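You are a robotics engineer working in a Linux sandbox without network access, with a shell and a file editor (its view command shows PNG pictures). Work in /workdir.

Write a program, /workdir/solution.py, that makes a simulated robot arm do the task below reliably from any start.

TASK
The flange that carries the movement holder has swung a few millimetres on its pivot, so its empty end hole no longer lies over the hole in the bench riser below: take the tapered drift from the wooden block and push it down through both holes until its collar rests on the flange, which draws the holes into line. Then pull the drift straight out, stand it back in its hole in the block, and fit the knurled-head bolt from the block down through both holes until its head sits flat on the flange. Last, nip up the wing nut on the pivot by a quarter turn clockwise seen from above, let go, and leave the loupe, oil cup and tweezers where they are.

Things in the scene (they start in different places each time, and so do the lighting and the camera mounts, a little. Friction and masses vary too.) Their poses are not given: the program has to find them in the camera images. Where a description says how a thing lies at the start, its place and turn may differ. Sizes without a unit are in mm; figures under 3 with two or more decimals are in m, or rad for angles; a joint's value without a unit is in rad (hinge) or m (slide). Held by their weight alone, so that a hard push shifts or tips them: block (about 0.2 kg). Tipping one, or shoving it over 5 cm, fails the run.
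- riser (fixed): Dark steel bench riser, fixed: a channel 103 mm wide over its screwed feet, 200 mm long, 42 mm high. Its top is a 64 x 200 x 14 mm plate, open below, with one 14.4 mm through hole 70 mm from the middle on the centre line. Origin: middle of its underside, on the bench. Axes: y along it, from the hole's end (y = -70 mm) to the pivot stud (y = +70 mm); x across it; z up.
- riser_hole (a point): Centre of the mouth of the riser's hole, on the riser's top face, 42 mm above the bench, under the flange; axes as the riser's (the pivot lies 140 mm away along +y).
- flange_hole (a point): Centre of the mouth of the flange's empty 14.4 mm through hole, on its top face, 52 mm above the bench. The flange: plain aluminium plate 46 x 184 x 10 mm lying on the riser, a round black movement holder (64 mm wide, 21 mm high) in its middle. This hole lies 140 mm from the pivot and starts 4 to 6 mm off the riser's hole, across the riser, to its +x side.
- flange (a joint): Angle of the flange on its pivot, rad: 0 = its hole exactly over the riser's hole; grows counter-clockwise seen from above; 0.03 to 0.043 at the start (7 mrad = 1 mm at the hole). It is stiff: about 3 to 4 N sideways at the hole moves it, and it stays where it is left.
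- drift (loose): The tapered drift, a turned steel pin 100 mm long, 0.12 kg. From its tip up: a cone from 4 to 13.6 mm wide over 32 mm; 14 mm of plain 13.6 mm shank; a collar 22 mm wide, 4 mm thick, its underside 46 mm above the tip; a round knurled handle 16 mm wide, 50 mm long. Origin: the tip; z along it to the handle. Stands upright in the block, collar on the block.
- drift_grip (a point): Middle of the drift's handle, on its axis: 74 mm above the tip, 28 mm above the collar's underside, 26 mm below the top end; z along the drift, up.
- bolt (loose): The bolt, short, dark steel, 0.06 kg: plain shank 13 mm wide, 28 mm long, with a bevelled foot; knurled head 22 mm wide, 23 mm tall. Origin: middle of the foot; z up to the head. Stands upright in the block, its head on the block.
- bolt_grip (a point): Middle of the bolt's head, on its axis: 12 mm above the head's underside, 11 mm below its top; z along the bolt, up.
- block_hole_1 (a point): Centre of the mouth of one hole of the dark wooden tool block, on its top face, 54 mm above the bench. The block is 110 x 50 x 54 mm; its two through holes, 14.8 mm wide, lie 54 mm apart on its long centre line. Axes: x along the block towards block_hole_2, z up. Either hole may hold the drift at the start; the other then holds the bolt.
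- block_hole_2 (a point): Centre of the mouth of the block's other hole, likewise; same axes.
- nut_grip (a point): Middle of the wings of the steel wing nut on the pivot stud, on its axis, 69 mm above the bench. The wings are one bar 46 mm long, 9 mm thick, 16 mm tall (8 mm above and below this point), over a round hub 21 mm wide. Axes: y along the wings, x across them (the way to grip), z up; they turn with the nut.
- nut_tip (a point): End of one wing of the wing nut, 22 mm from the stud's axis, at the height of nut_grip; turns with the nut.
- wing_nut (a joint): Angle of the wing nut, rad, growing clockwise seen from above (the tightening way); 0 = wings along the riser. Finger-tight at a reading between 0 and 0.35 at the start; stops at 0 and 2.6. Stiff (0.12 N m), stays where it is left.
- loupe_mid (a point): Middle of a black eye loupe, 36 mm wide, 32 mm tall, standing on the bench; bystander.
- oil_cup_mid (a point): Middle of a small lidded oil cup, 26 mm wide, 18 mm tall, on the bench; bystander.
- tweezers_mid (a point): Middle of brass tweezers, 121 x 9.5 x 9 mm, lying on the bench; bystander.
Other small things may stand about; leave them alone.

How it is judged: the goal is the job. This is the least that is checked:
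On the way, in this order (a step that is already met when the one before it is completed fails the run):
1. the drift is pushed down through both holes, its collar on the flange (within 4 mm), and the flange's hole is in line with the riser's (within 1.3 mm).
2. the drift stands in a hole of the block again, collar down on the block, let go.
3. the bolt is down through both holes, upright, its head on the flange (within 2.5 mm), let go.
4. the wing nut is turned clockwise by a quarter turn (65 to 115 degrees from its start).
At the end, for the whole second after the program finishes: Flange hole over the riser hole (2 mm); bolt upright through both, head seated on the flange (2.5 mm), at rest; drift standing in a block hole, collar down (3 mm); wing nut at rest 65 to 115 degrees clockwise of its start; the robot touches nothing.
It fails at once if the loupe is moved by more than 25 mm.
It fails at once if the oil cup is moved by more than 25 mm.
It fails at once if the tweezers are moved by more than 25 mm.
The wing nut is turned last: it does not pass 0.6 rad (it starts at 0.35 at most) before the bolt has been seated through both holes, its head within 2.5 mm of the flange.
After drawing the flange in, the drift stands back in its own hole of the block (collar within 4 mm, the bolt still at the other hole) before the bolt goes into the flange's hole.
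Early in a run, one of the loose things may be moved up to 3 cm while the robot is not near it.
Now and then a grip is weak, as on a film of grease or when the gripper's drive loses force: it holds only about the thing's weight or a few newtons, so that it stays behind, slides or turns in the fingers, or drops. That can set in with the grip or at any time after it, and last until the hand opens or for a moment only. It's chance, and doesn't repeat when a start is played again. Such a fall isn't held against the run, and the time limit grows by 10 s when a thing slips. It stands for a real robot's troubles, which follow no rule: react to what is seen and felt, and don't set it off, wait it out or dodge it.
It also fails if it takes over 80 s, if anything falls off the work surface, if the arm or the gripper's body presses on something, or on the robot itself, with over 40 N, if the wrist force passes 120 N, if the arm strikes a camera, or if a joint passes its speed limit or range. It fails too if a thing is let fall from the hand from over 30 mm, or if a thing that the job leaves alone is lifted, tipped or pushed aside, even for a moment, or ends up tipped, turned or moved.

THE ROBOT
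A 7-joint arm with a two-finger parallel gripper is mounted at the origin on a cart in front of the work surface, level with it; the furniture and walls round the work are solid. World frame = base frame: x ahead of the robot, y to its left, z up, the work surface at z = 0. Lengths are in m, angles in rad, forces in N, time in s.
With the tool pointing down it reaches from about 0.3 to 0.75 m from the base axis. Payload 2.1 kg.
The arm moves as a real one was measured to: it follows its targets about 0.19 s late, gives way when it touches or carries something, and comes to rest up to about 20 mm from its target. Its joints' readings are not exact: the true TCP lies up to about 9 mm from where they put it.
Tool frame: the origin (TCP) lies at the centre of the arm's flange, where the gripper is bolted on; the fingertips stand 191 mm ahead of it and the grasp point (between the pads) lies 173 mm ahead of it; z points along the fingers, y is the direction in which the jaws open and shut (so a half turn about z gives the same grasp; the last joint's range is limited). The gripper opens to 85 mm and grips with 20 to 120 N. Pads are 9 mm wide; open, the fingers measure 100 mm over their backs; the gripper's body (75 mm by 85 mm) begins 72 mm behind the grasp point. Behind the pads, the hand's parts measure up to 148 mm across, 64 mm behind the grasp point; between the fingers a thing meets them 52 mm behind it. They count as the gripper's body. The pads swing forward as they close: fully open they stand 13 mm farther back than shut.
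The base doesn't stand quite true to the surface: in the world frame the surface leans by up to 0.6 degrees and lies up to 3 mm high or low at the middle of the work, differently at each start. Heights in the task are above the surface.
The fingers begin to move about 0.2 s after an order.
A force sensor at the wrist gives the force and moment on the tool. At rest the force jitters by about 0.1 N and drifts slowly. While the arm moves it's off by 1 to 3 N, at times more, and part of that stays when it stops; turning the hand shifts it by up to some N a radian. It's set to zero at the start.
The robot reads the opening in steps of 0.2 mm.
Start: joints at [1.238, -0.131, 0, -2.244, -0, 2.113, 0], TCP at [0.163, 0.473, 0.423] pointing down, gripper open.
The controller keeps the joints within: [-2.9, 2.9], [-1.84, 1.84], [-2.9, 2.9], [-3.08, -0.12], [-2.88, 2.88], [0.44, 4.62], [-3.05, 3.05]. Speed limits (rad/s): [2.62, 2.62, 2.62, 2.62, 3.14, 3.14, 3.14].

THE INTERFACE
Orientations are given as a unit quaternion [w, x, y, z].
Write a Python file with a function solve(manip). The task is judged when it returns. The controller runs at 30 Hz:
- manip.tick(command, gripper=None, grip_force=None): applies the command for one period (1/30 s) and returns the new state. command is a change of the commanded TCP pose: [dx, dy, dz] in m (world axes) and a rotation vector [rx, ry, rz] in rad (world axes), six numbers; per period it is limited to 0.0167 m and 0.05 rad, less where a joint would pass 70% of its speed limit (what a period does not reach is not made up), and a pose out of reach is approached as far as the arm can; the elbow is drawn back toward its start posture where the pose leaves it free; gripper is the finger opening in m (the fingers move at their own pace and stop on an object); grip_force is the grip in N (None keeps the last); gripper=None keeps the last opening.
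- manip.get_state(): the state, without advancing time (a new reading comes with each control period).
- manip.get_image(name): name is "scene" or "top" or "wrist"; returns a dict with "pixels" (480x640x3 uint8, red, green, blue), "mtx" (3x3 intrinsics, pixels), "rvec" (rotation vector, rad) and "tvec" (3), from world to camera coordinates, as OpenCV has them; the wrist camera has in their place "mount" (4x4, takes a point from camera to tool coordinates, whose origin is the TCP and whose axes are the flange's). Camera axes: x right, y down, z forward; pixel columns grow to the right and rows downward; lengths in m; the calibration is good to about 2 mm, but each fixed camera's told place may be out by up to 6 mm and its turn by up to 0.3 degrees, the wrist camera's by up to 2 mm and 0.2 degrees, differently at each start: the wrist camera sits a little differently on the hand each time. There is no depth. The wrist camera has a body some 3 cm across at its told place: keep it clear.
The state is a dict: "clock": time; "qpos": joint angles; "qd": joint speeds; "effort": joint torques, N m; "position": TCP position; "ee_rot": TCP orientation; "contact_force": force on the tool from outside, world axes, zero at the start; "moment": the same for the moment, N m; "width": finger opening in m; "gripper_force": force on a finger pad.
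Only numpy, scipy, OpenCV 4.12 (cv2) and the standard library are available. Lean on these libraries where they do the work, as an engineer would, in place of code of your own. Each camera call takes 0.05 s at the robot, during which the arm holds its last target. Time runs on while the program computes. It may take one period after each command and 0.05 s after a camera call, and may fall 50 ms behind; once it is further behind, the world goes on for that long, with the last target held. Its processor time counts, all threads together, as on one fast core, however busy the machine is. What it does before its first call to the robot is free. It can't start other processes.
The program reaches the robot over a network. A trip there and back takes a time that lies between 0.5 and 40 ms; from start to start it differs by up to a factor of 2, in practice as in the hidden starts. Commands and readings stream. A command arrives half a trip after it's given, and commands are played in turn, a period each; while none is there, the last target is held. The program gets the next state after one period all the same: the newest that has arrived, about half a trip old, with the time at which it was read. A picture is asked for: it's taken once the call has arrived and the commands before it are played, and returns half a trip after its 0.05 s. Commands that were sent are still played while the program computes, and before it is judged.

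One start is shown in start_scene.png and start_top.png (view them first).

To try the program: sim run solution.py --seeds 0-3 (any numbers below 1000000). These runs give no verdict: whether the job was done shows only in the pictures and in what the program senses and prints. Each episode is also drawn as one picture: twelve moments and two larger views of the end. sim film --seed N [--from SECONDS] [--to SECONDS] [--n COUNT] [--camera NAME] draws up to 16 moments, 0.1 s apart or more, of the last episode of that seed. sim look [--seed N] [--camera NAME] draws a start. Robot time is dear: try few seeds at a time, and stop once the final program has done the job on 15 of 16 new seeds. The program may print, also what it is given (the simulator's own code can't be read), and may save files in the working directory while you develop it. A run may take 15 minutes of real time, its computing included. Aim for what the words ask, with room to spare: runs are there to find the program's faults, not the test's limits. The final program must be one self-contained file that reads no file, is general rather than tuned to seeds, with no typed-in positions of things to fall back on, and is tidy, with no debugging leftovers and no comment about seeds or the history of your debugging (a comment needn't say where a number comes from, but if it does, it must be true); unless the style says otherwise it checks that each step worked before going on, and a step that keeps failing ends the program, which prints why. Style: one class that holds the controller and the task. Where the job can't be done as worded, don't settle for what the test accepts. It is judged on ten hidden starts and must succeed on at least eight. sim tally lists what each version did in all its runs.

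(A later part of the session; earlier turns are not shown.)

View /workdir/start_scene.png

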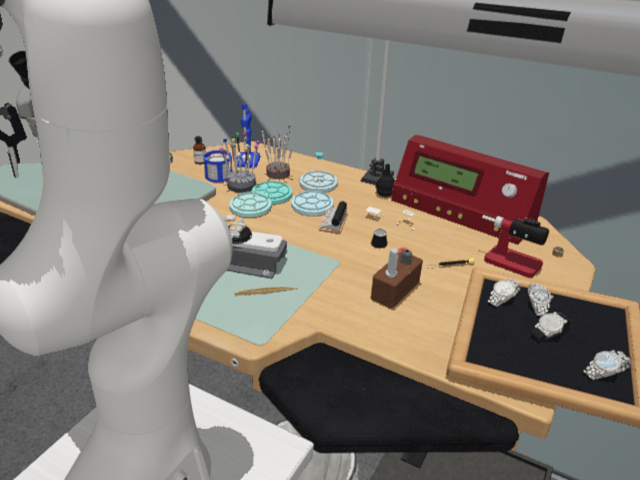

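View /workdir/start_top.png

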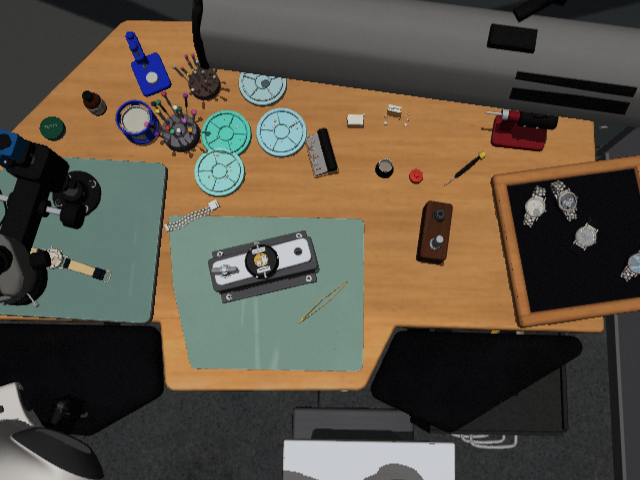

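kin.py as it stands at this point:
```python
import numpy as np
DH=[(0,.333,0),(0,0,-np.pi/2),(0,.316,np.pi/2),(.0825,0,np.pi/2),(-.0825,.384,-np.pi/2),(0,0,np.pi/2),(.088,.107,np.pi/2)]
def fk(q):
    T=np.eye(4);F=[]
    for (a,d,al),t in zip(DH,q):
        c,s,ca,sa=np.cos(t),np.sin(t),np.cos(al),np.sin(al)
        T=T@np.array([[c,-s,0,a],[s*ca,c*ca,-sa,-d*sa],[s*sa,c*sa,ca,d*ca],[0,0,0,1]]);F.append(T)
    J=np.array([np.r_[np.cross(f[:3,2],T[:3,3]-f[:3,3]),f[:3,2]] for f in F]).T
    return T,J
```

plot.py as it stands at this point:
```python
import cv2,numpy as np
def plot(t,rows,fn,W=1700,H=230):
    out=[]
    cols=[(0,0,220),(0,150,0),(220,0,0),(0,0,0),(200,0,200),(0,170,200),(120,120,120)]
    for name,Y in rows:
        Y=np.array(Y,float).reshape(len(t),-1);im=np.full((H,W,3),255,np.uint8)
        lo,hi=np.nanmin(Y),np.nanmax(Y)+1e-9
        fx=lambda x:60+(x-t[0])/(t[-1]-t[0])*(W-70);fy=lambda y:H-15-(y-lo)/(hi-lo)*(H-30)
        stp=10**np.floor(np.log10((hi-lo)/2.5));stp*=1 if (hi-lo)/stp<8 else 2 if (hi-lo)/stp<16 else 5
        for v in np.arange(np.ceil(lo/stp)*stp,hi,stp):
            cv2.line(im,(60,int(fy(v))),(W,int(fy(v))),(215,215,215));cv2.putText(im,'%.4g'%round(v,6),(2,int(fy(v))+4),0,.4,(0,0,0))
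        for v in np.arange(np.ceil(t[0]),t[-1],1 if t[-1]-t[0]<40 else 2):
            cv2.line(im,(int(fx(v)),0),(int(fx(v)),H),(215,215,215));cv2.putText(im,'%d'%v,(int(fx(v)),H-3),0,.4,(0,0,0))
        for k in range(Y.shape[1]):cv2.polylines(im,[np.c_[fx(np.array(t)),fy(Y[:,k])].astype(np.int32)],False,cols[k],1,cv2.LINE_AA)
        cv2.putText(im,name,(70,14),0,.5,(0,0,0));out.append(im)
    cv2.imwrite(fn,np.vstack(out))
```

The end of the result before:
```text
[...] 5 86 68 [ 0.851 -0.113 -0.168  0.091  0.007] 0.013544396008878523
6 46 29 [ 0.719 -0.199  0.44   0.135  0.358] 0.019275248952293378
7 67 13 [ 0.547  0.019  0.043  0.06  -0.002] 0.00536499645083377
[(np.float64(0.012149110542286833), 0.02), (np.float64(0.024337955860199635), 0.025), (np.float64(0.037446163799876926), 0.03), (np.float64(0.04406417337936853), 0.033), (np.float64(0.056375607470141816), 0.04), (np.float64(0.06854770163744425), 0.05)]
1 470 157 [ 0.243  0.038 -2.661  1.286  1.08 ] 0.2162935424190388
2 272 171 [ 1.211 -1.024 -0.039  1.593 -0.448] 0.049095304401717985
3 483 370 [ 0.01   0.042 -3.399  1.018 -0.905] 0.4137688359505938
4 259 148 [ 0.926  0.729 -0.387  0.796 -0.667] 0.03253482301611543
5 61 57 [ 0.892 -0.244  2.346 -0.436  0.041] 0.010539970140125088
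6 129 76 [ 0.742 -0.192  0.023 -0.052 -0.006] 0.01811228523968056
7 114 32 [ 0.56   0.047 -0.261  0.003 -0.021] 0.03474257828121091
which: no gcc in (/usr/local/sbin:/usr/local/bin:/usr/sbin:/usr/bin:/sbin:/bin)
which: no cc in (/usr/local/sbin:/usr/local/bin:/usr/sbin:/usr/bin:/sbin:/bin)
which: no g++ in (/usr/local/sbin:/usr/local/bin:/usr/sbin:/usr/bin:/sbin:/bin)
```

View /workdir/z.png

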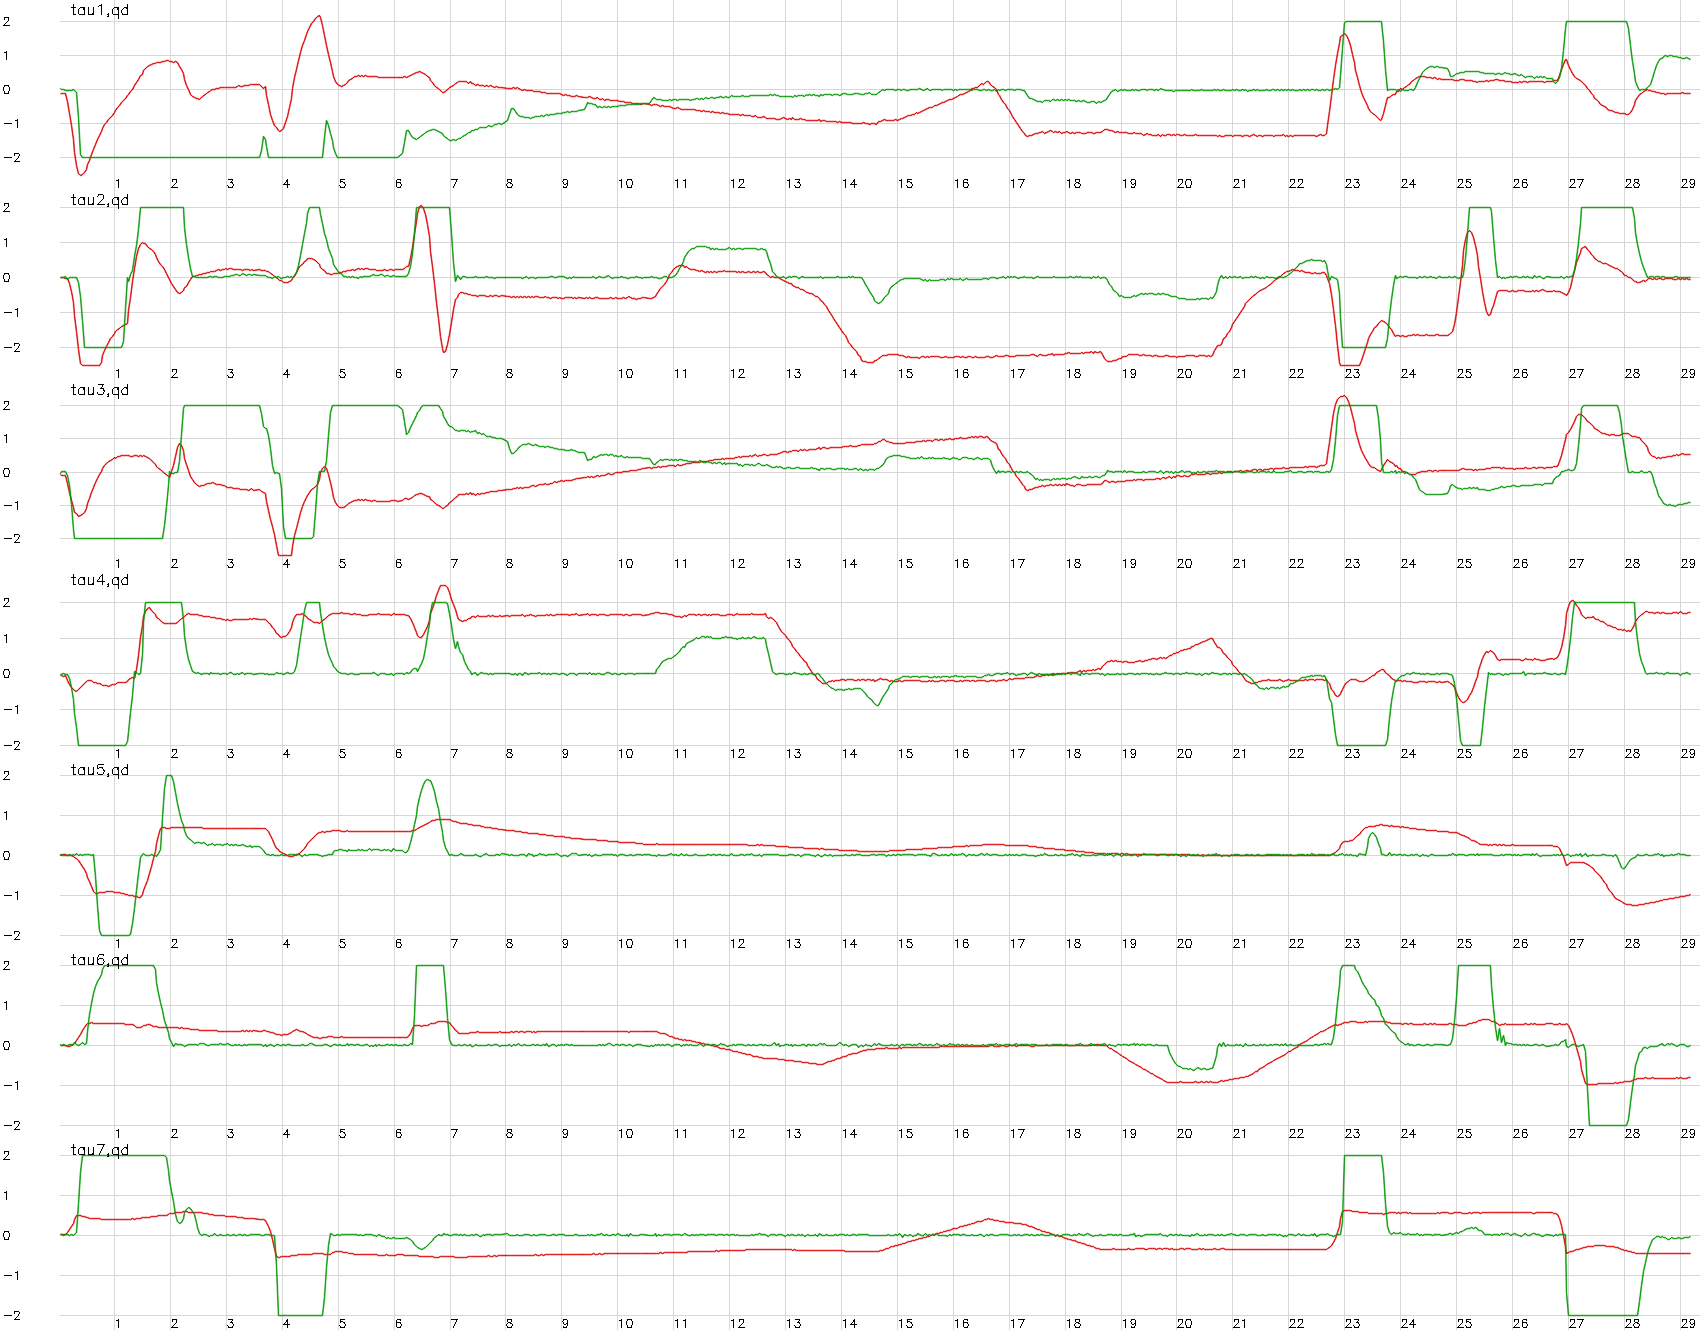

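```bash
cd /workdir; cat > plant.py <<'E'
import numpy as np
from scipy.spatial.transform import Rotation as Ro
from kin import DH,fk
MASS=[2.93,2.94,2.24,2.62,2.33,1.82,0.63+1.1]
COM=[(0,-.018,-.039),(.003,-.074,.009),(.04,-.005,-.029),(-.046,.063,-.009),(-.002,.029,-.097),(.06,-.041,-.01),(0,0,.03)]
def massm(q):
    T=np.eye(4);F=[]
    for (a,d,al),t in zip(DH,q):
        c,s,ca,sa=np.cos(t),np.sin(t),np.cos(al),np.sin(al)
        T=T@np.array([[c,-s,0,a],[s*ca,c*ca,-sa,-d*sa],[s*sa,c*sa,ca,d*ca],[0,0,0,1]]);F.append(T)
    F=np.array(F);M=np.diag([.195]*4+[.074]*3)
    for i in range(7):
        p=F[i,:3,:3]@COM[i]+F[i,:3,3];Jv=np.zeros((7,3));Jw=np.zeros((7,3))
        Jv[:i+1]=np.cross(F[:i+1,:3,2],p-F[:i+1,:3,3]);Jw[:i+1]=F[:i+1,:3,2]
        M=M+MASS[i]*Jv@Jv.T+(.012 if i<5 else .003)*Jw@Jw.T
    return M
Kx=np.array([400,400,400,15,15,15.]);Kxd=np.array([37,37,37,2,2,2.]);Kq=np.array([40,30,50,25,35,25,10.]);Kqd=np.array([4,6,5,5,3,2,1.])
class Plant:
    def __init__(s,seed=0,dl=3):
        s.r=r=np.random.default_rng(seed)
        s.q=np.array([1.238,-0.131,0,-2.244,0,2.113,0]);s.qc=s.q.copy();s.v=np.zeros(7);s.t=0;s.buf=[s.q.copy()]*dl
        s.f=np.array([1.05,1.17,.75,.95,.85,.73,.55])*r.uniform(.9,1.1,7);s.b=np.array([-.5,-.95,.35,.72,-.15,-.19,.03])+r.normal(0,1,7)*[.1,.15,.1,.1,.04,.04,.02]
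        s.fr=np.zeros(7);s.L=[]
    def get_state(s):
        q=s.q+s.r.normal(0,3e-5,7);T,J=fk(q)
        return dict(clock=s.t,qpos=q,qd=s.v+s.r.normal(0,7e-4,7),position=T[:3,3],ee_rot=Ro.from_matrix(T[:3,:3]).as_quat(scalar_first=True),contact_force=np.zeros(3),moment=np.zeros(3),width=.08,gripper_force=0)
    def tick(s,c,gripper=None,grip_force=None):
        T,J=fk(s.qc);p=T[:3,3]+c[:3];R=Ro.from_rotvec(c[3:])*Ro.from_matrix(T[:3,:3]);q=s.qc
        for it in range(2):
            T,J=fk(q);Ji=np.linalg.pinv(J)
            q=q+Ji@np.r_[p-T[:3,3],(R*Ro.from_matrix(T[:3,:3]).inv()).as_rotvec()]-(it==0)*.023*(np.eye(7)-Ji@J)[:,2]*q[2]
        s.qc=q;s.buf.append(q);qc=s.buf.pop(0)
        T,J=fk(s.q);K=J.T@(Kx[:,None]*J)+np.diag(Kq);D=J.T@(Kxd[:,None]*J)+np.diag(Kqd);M=massm(s.q);h=1/120
        A=np.linalg.inv(M+h*D)
        for i in range(4):
            v=A@(M@s.v+h*(K@(qc-s.q)-s.b+s.fr))
            for it in range(6):
                for j in range(7):
                    n=min(max(s.fr[j]-v[j]/(h*A[j,j]),-s.f[j]),s.f[j]);v+=h*A[:,j]*(n-s.fr[j]);s.fr[j]=n
            s.v=v;s.q=s.q+h*v
        s.t+=1/30
        return s.get_state()
if __name__=='__main__':
    import pickle
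    from plot import plot
    L,I=pickle.load(open('d/p2.pkl','rb'));m=Plant();T,_=fk(m.q);p=T[:3,3];R=Ro.from_matrix(T[:3,:3]);O=[]
    for l in L:
        r=Ro.from_quat(l['cq']);O.append(m.tick(np.r_[l['cp']-p,(r*R.inv()).as_rotvec()])['position']);p=l['cp'];R=r
    O=np.array(O);P=np.array([l['position'] for l in L]);t=np.array([l['clock'] for l in L]);k=t>2
    plot(t[k],[('xyz'[i],np.c_[P[k,i],O[k,i]]*1e3) for i in range(3)],'z.png')
E
python3 plant.py
```

View /workdir/z.png

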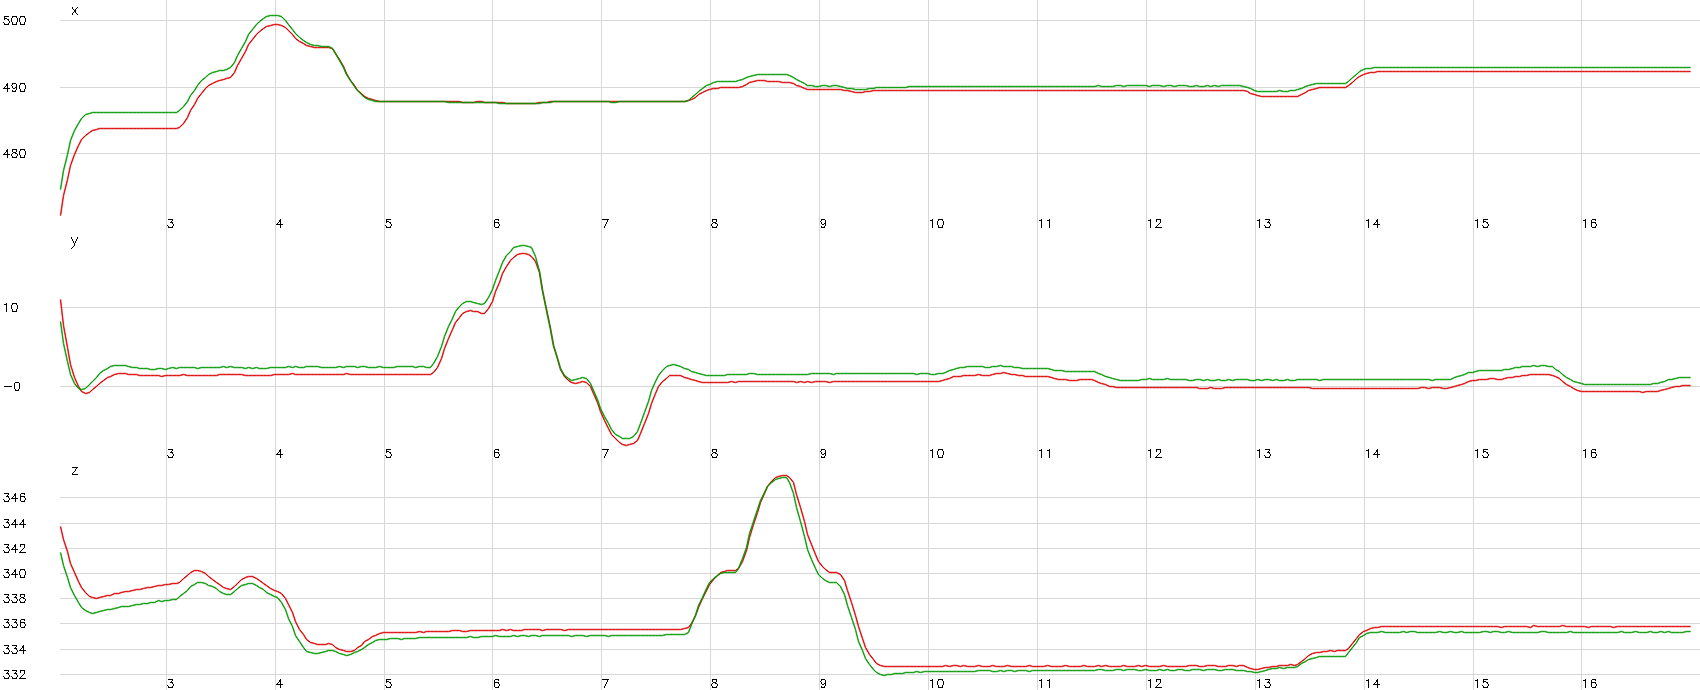

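```bash
cd /workdir; cat > tune.py <<'E'
import numpy as np,sys,os
os.environ['OMP_NUM_THREADS']='1'
from collections import deque
from scipy.spatial.transform import Rotation as Ro
from plant import *
DT=1/30
FR=np.array([1.05,1.17,.75,.95,.85,.73,.55]);BI=np.array([-.5,-.95,.35,.72,-.15,-.19,.03])
M0=massm([0,.1,0,-2.3,0,2.4,0])
def down(y): return Ro.from_euler('z',y)*Ro.from_euler('x',np.pi)
def diff(a,b): return np.r_[a[0]-b[0],(a[1]*b[1].inv()).as_rotvec()]
class S:
    def __init__(s,m,P):
        s.m=m;s.P=P;s.s=m.get_state();s.cmd=s.pose();s.h=deque([s.cmd]*5,maxlen=5);s.I=np.zeros(7);s.L=[]
    def pose(s): return s.s['position'],Ro.from_quat(s.s['ee_rot'],scalar_first=True)
    def step(s,p,R,tag=0):
        P=s.P;s.h.append((p,R));h=s.h
        T,J=fk(s.s['qpos']);Ji=np.linalg.pinv(J)
        K=J.T@(Kx[:,None]*J)+np.diag(Kq);D=J.T@(Kxd[:,None]*J)+np.diag(Kqd)
        v=Ji@diff(h[-1],h[-2])/DT;v1=Ji@diff(h[-2],h[-3])/DT;vo=Ji@diff(h[0+1],h[0])/DT
        e=diff(h[0],s.pose());qe=Ji@e;qd=s.s['qd'];nul=qd-Ji@J@qd
        ve=vo-(qd-nul)
        ep=qe+P['lead']*ve
        e0=np.array([P['e1'],P['e2'],P['e1'],P['e2'],P['e5'],P['e5'],P['e5']*3])
        sg=np.clip((v+nul*P['nul'])/P['v0']+ep/e0,-1,1)
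        s.I+=DT*P['ki']*K@Ji@np.clip(e,-np.repeat([.002,.006],3),np.repeat([.002,.006],3))
        tau=BI+P['g']*FR*sg+s.I+D@v+M0@(v-v1)/DT+K@(P['kp']*qe+P['kd']*ve)
        o=J@np.linalg.solve(K,tau)+diff(h[-2],h[-1])*.5
        d=diff((p+o[:3],Ro.from_rotvec(o[3:])*R),s.cmd)
        d/=max(1,np.linalg.norm(d[:3])/.016,np.linalg.norm(d[3:])/.048,abs(Ji@d).max()/.055)
        s.cmd=(s.cmd[0]+d[:3],Ro.from_rotvec(d[3:])*s.cmd[1]);s.s=s.m.tick(d)
        e=diff(h[1],s.pose());s.L.append(np.r_[e[:3]+np.cross(e[3:],[0,0,-.22]),e[3:],tag,d[:3]])
    def mv(s,p,y,T,w,tag=0):
        p=np.array(p);p0,R0=s.h[-1];rv=(down(y)*R0.inv()).as_rotvec();n=max(1,int(T*30))
        for i in range(1,n+1):
            u=i/n;u=u**3*(10-15*u+6*u*u);s.step(p0+(p-p0)*u,Ro.from_rotvec(rv*u)*R0,tag)
        for i in range(int(w*30)):s.step(p,s.h[-1][1],tag if i<10 else 1)
def run(P,seed):
    s=S(Plant(seed,3+(seed%3==2)),P)
    s.mv([.5,-.1,.33],.2,2.2,.7);s.mv([.503,-.098,.33],.2,.3,.6);s.mv([.503,-.098,.26],.2,1.2,.6,1);s.mv([.503,-.098,.32],.2,1.2,0,1)
    s.mv([.45,.1,.32],.2,1.5,.7);s.mv([.449,.101,.32],.2,.2,.6);s.mv([.449,.101,.28],.2,1.5,.6,1)
    return np.array(s.L)
def cost(P):
    c=0
    for seed in range(3):
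        L=run(P,seed);k=L[:,6]>0
        c+=np.sqrt((L[k,:2]**2).sum(1).mean()+.2*(L[k,2]**2).mean())*1e3+.1*np.sqrt((np.diff(L[:,7:],axis=0)[k[1:]]**2).sum(1).mean())*1e3
    return c/3
P=dict(lead=.1,e1=.002,e2=.002,e5=.003,nul=1,v0=.005,ki=1.5,g=.8,kp=.3,kd=.03)
if __name__=='__main__':
    from multiprocessing import Pool
    r=np.random.default_rng(0);best=cost(P);print(best)
    with Pool(4) as pool:
        for it in range(40):
            C=[{k:v*np.exp(r.normal(0,.35 if k!='g' else .08)*(r.random()<.5)) for k,v in P.items()} for _ in range(8)]
            c=pool.map(cost,C)
            if min(c)<best:best=min(c);P=C[np.argmin(c)]
    print(best,{k:round(float(v),4) for k,v in P.items()})
    from plot import plot
    rows=[]
    for seed in (3,4,5):
        L=run(P,seed);rows+=[('tip',np.clip(L[:,:3]*1e3,-3,3)),('dcmd',np.clip(L[:,7:]*1e3,-5,5))]
    plot(np.arange(len(L))*DT,rows,'z.png',H=190)
E
time OMP_NUM_THREADS=1 OPENBLAS_NUM_THREADS=1 python3 tune.py
```

View /workdir/z.png

```text
1.1866746800126122
0.6732865940463061 {'lead': 0.0575, 'e1': 0.0055, 'e2': 0.0027, 'e5': 0.005, 'nul': 2.1912, 'v0': 0.0053, 'ki': 0.1999, 'g': 1.0172, 'kp': 0.4301, 'kd': 0.0649}

real	7m4.032s
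user	26m15.980s
sys	0m0.354s
```

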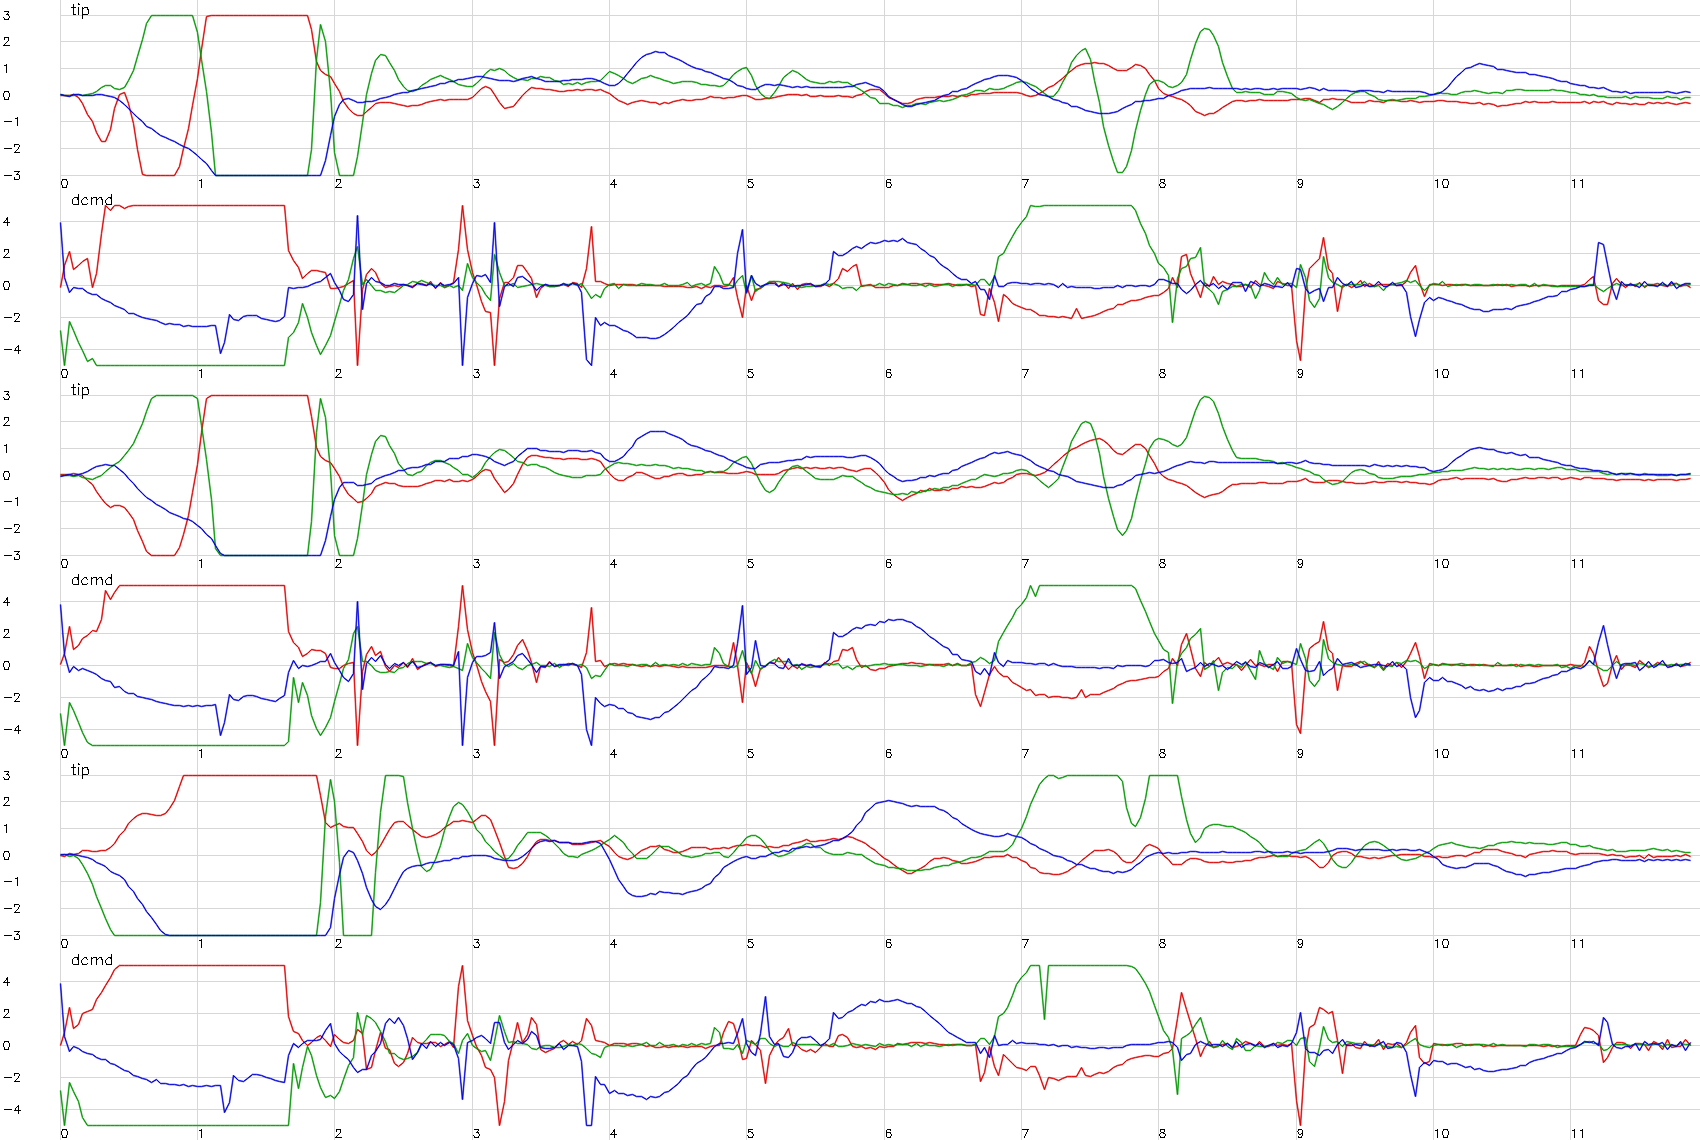

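```bash
cd /workdir; python3 -c "
import pickle,cv2,numpy as np
from tune import M0
from kin import fk
np.set_printoptions(precision=2,suppress=True)
J=fk([0,.1,0,-2.3,0,2.4,0])[1][:3];print(M0);print(M0-4.5*J.T@J)
L,I=pickle.load(open('d/p1.pkl','rb'))
def c(i,x,y,w=160,h=170): 
  im=I[i][0]['pixels'][y:y+h,x:x+w,::-1]; im=(255*(im/255.)**.7).astype(np.uint8); return cv2.resize(im,None,fx=4,fy=4,interpolation=cv2.INTER_CUBIC)
cv2.imwrite('z.png',np.vstack([np.hstack([c(2,230,135),c(0,50,175),c(2,400,80)]),np.hstack([c(7,250,160),c(5,410,220),c(6,245,210)])]))
"
```

View /workdir/z.png

```text
[[ 1.6  -0.02  1.35 -0.02 -0.01 -0.   -0.  ]
 [-0.02  2.07 -0.02 -0.95 -0.01 -0.15 -0.  ]
 [ 1.35 -0.02  1.51 -0.01 -0.   -0.   -0.  ]
 [-0.02 -0.95 -0.01  1.36  0.03  0.22  0.  ]
 [-0.01 -0.01 -0.    0.03  0.1   0.    0.  ]
 [-0.   -0.15 -0.    0.22  0.    0.14  0.  ]
 [-0.   -0.   -0.    0.    0.    0.    0.08]]
[[ 0.38 -0.02  0.12 -0.02 -0.02 -0.   -0.  ]
 [-0.02  0.84 -0.02  0.05 -0.01  0.07 -0.  ]
 [ 0.12 -0.02  0.28 -0.01 -0.02 -0.   -0.  ]
 [-0.02  0.05 -0.01  0.11  0.03 -0.11  0.  ]
 [-0.02 -0.01 -0.02  0.03  0.1   0.    0.  ]
 [-0.    0.07 -0.   -0.11  0.    0.05  0.  ]
 [-0.   -0.   -0.    0.    0.    0.    0.08]]
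```

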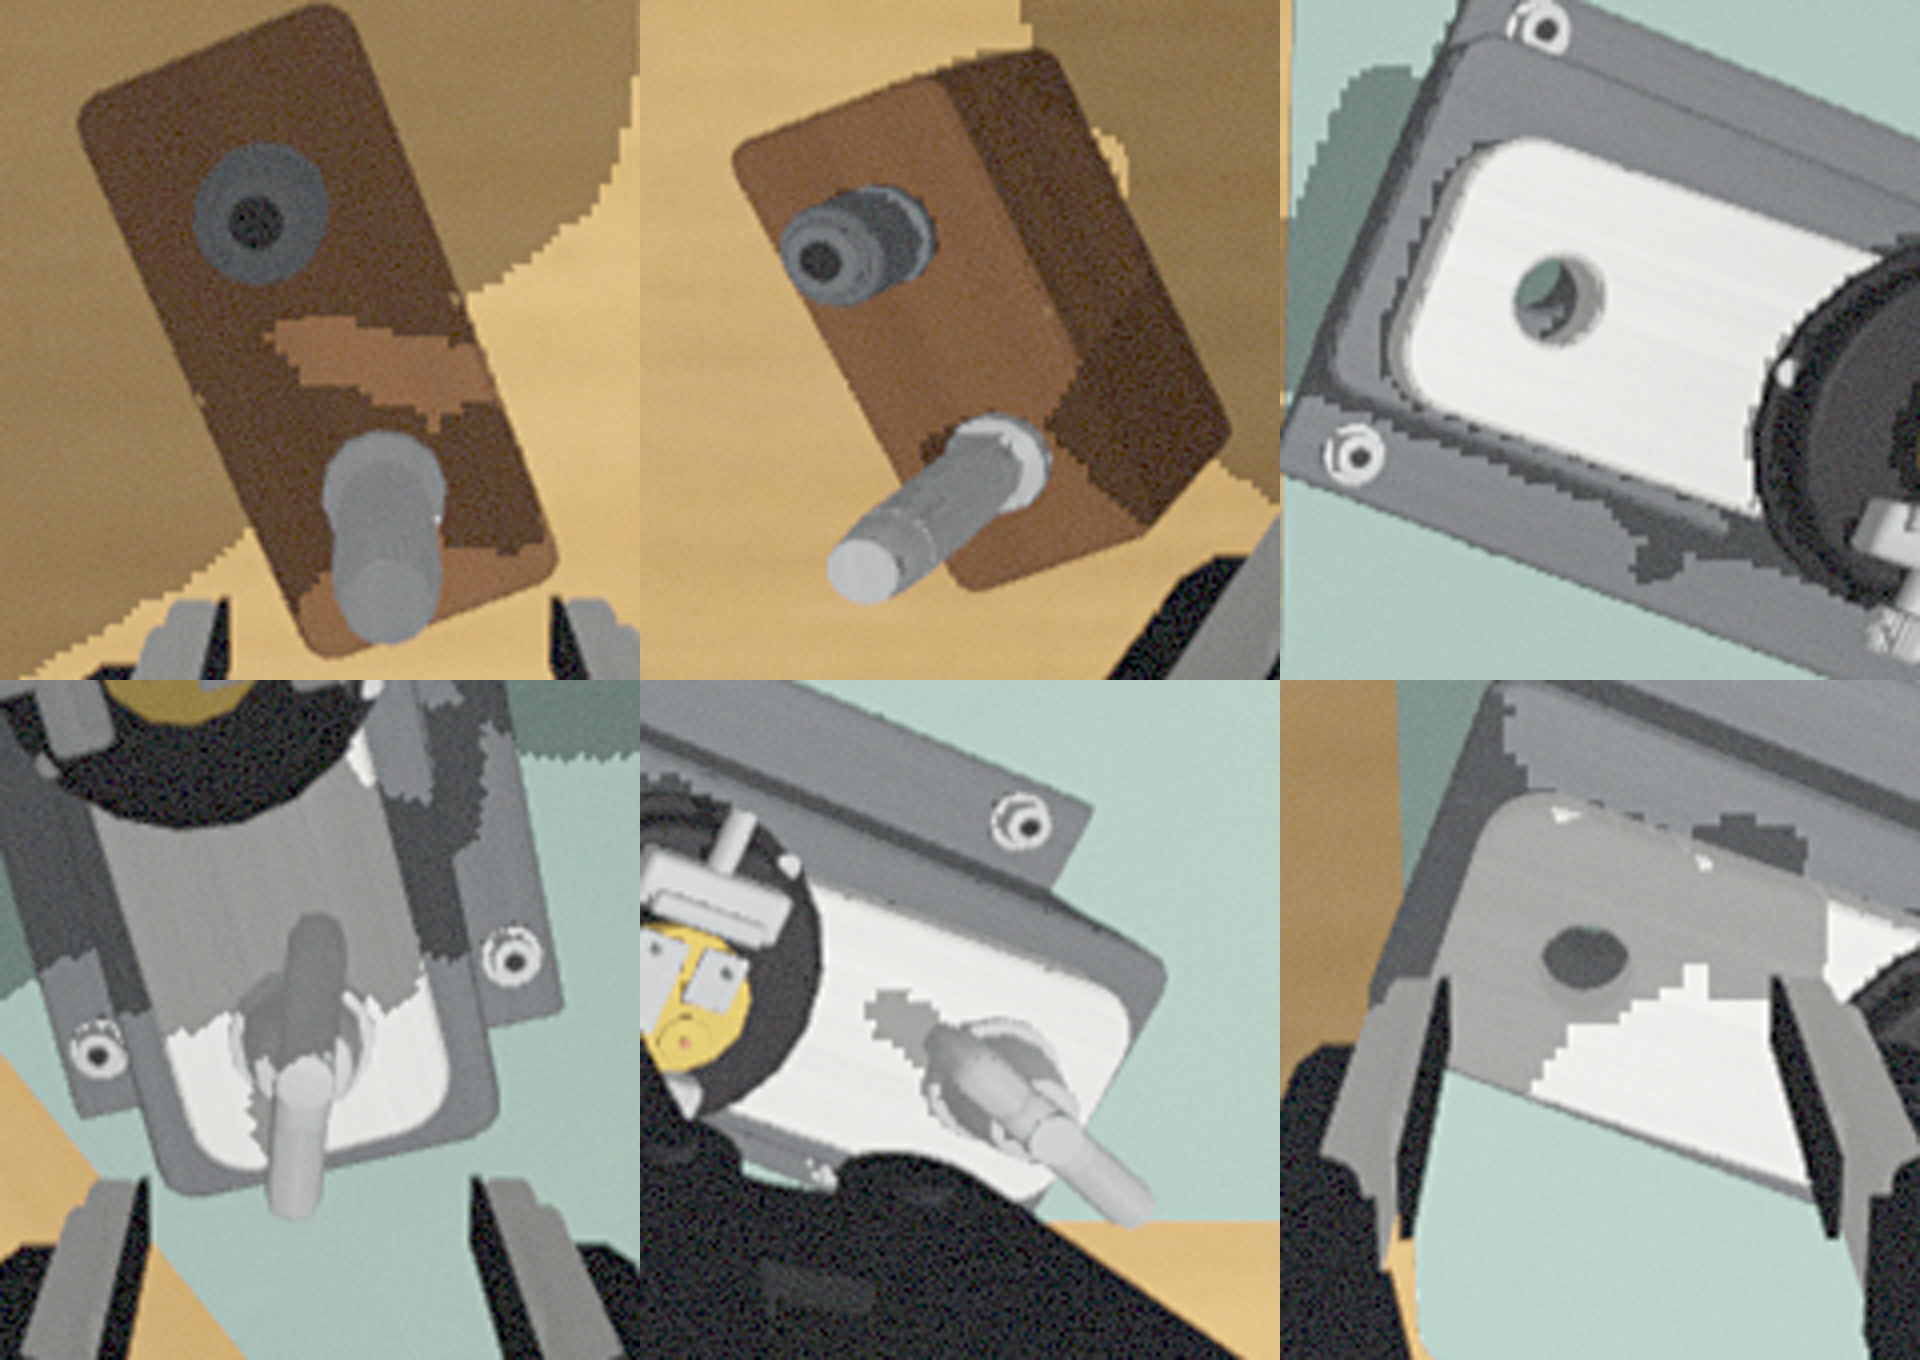

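```bash
cd /workdir; python3 -c "
import cv2,numpy as np,pickle
L,I=pickle.load(open('d/p1.pkl','rb'))
a=I[2][0]['pixels'][270:400,255:400,::-1];b=I[3][0]['pixels'][270:400,255:400,::-1];c=I[7][0]['pixels'][270:400,255:400,::-1]
cv2.imwrite('z.png',cv2.resize((255*(np.hstack([a,b,c])/255.)**.6).astype(np.uint8),None,fx=4.4,fy=4.4,interpolation=cv2.INTER_CUBIC))
for i in [1,2,3,4,5,6,9,10,11,12,13,14]:
  im=cv2.imread(f'pics/look_{i}.png')[...,::-1].astype(float);s=im[190:300,380:480].reshape(-1,3);k=(s.sum(1)<170)&(s[:,0]>1.4*s[:,1])
  b=np.median(s[k],0);w=np.median(s[~k],0);print(b,w,np.log(b[0]/b[1:]).round(2),np.log(w[0]/w[1:]).round(2),np.median(im[125:140,490:540].reshape(-1,3),0))
"
```

View /workdir/z.png

```text
[59. 35. 21.] [163. 117.  69.] [0.52 1.03] [0.33 0.86] [77. 19. 22.]
[58. 33. 20.] [177. 125.  71.] [0.56 1.06] [0.35 0.91] [176. 122.  69.]
[66. 37. 23.] [180. 129.  75.] [0.58 1.05] [0.33 0.88] [106.   52.   30.5]
[70. 40. 27.] [169. 121.  73.] [0.56 0.95] [0.33 0.84] [101.  23.  28.]
[73. 40. 26.] [168. 136.  78.] [0.6  1.03] [0.21 0.77] [64. 13. 16.]
[63. 35. 21.] [166. 134.  76.] [0.59 1.1 ] [0.21 0.78] [115.  23.  27.]
[72. 46. 28.] [151. 118.  70.] [0.45 0.94] [0.25 0.77] [63. 19. 18.]
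[63. 35. 21.] [159. 113.  66.] [0.59 1.1 ] [0.34 0.88] [156. 109.  63.]
[81. 41. 25.] [172. 136.  76.] [0.68 1.18] [0.23 0.82] [119.  24.  28.]
[68. 37. 23.] [176. 128.  75.] [0.61 1.08] [0.32 0.85] [50. 11. 13.]
[70. 40. 25.] [191. 136.  81.] [0.56 1.03] [0.34 0.86] [116.  35.  32.]
[54. 31. 19.] [161. 114.  67.] [0.55 1.04] [0.35 0.88] [53. 11. 14.]
```

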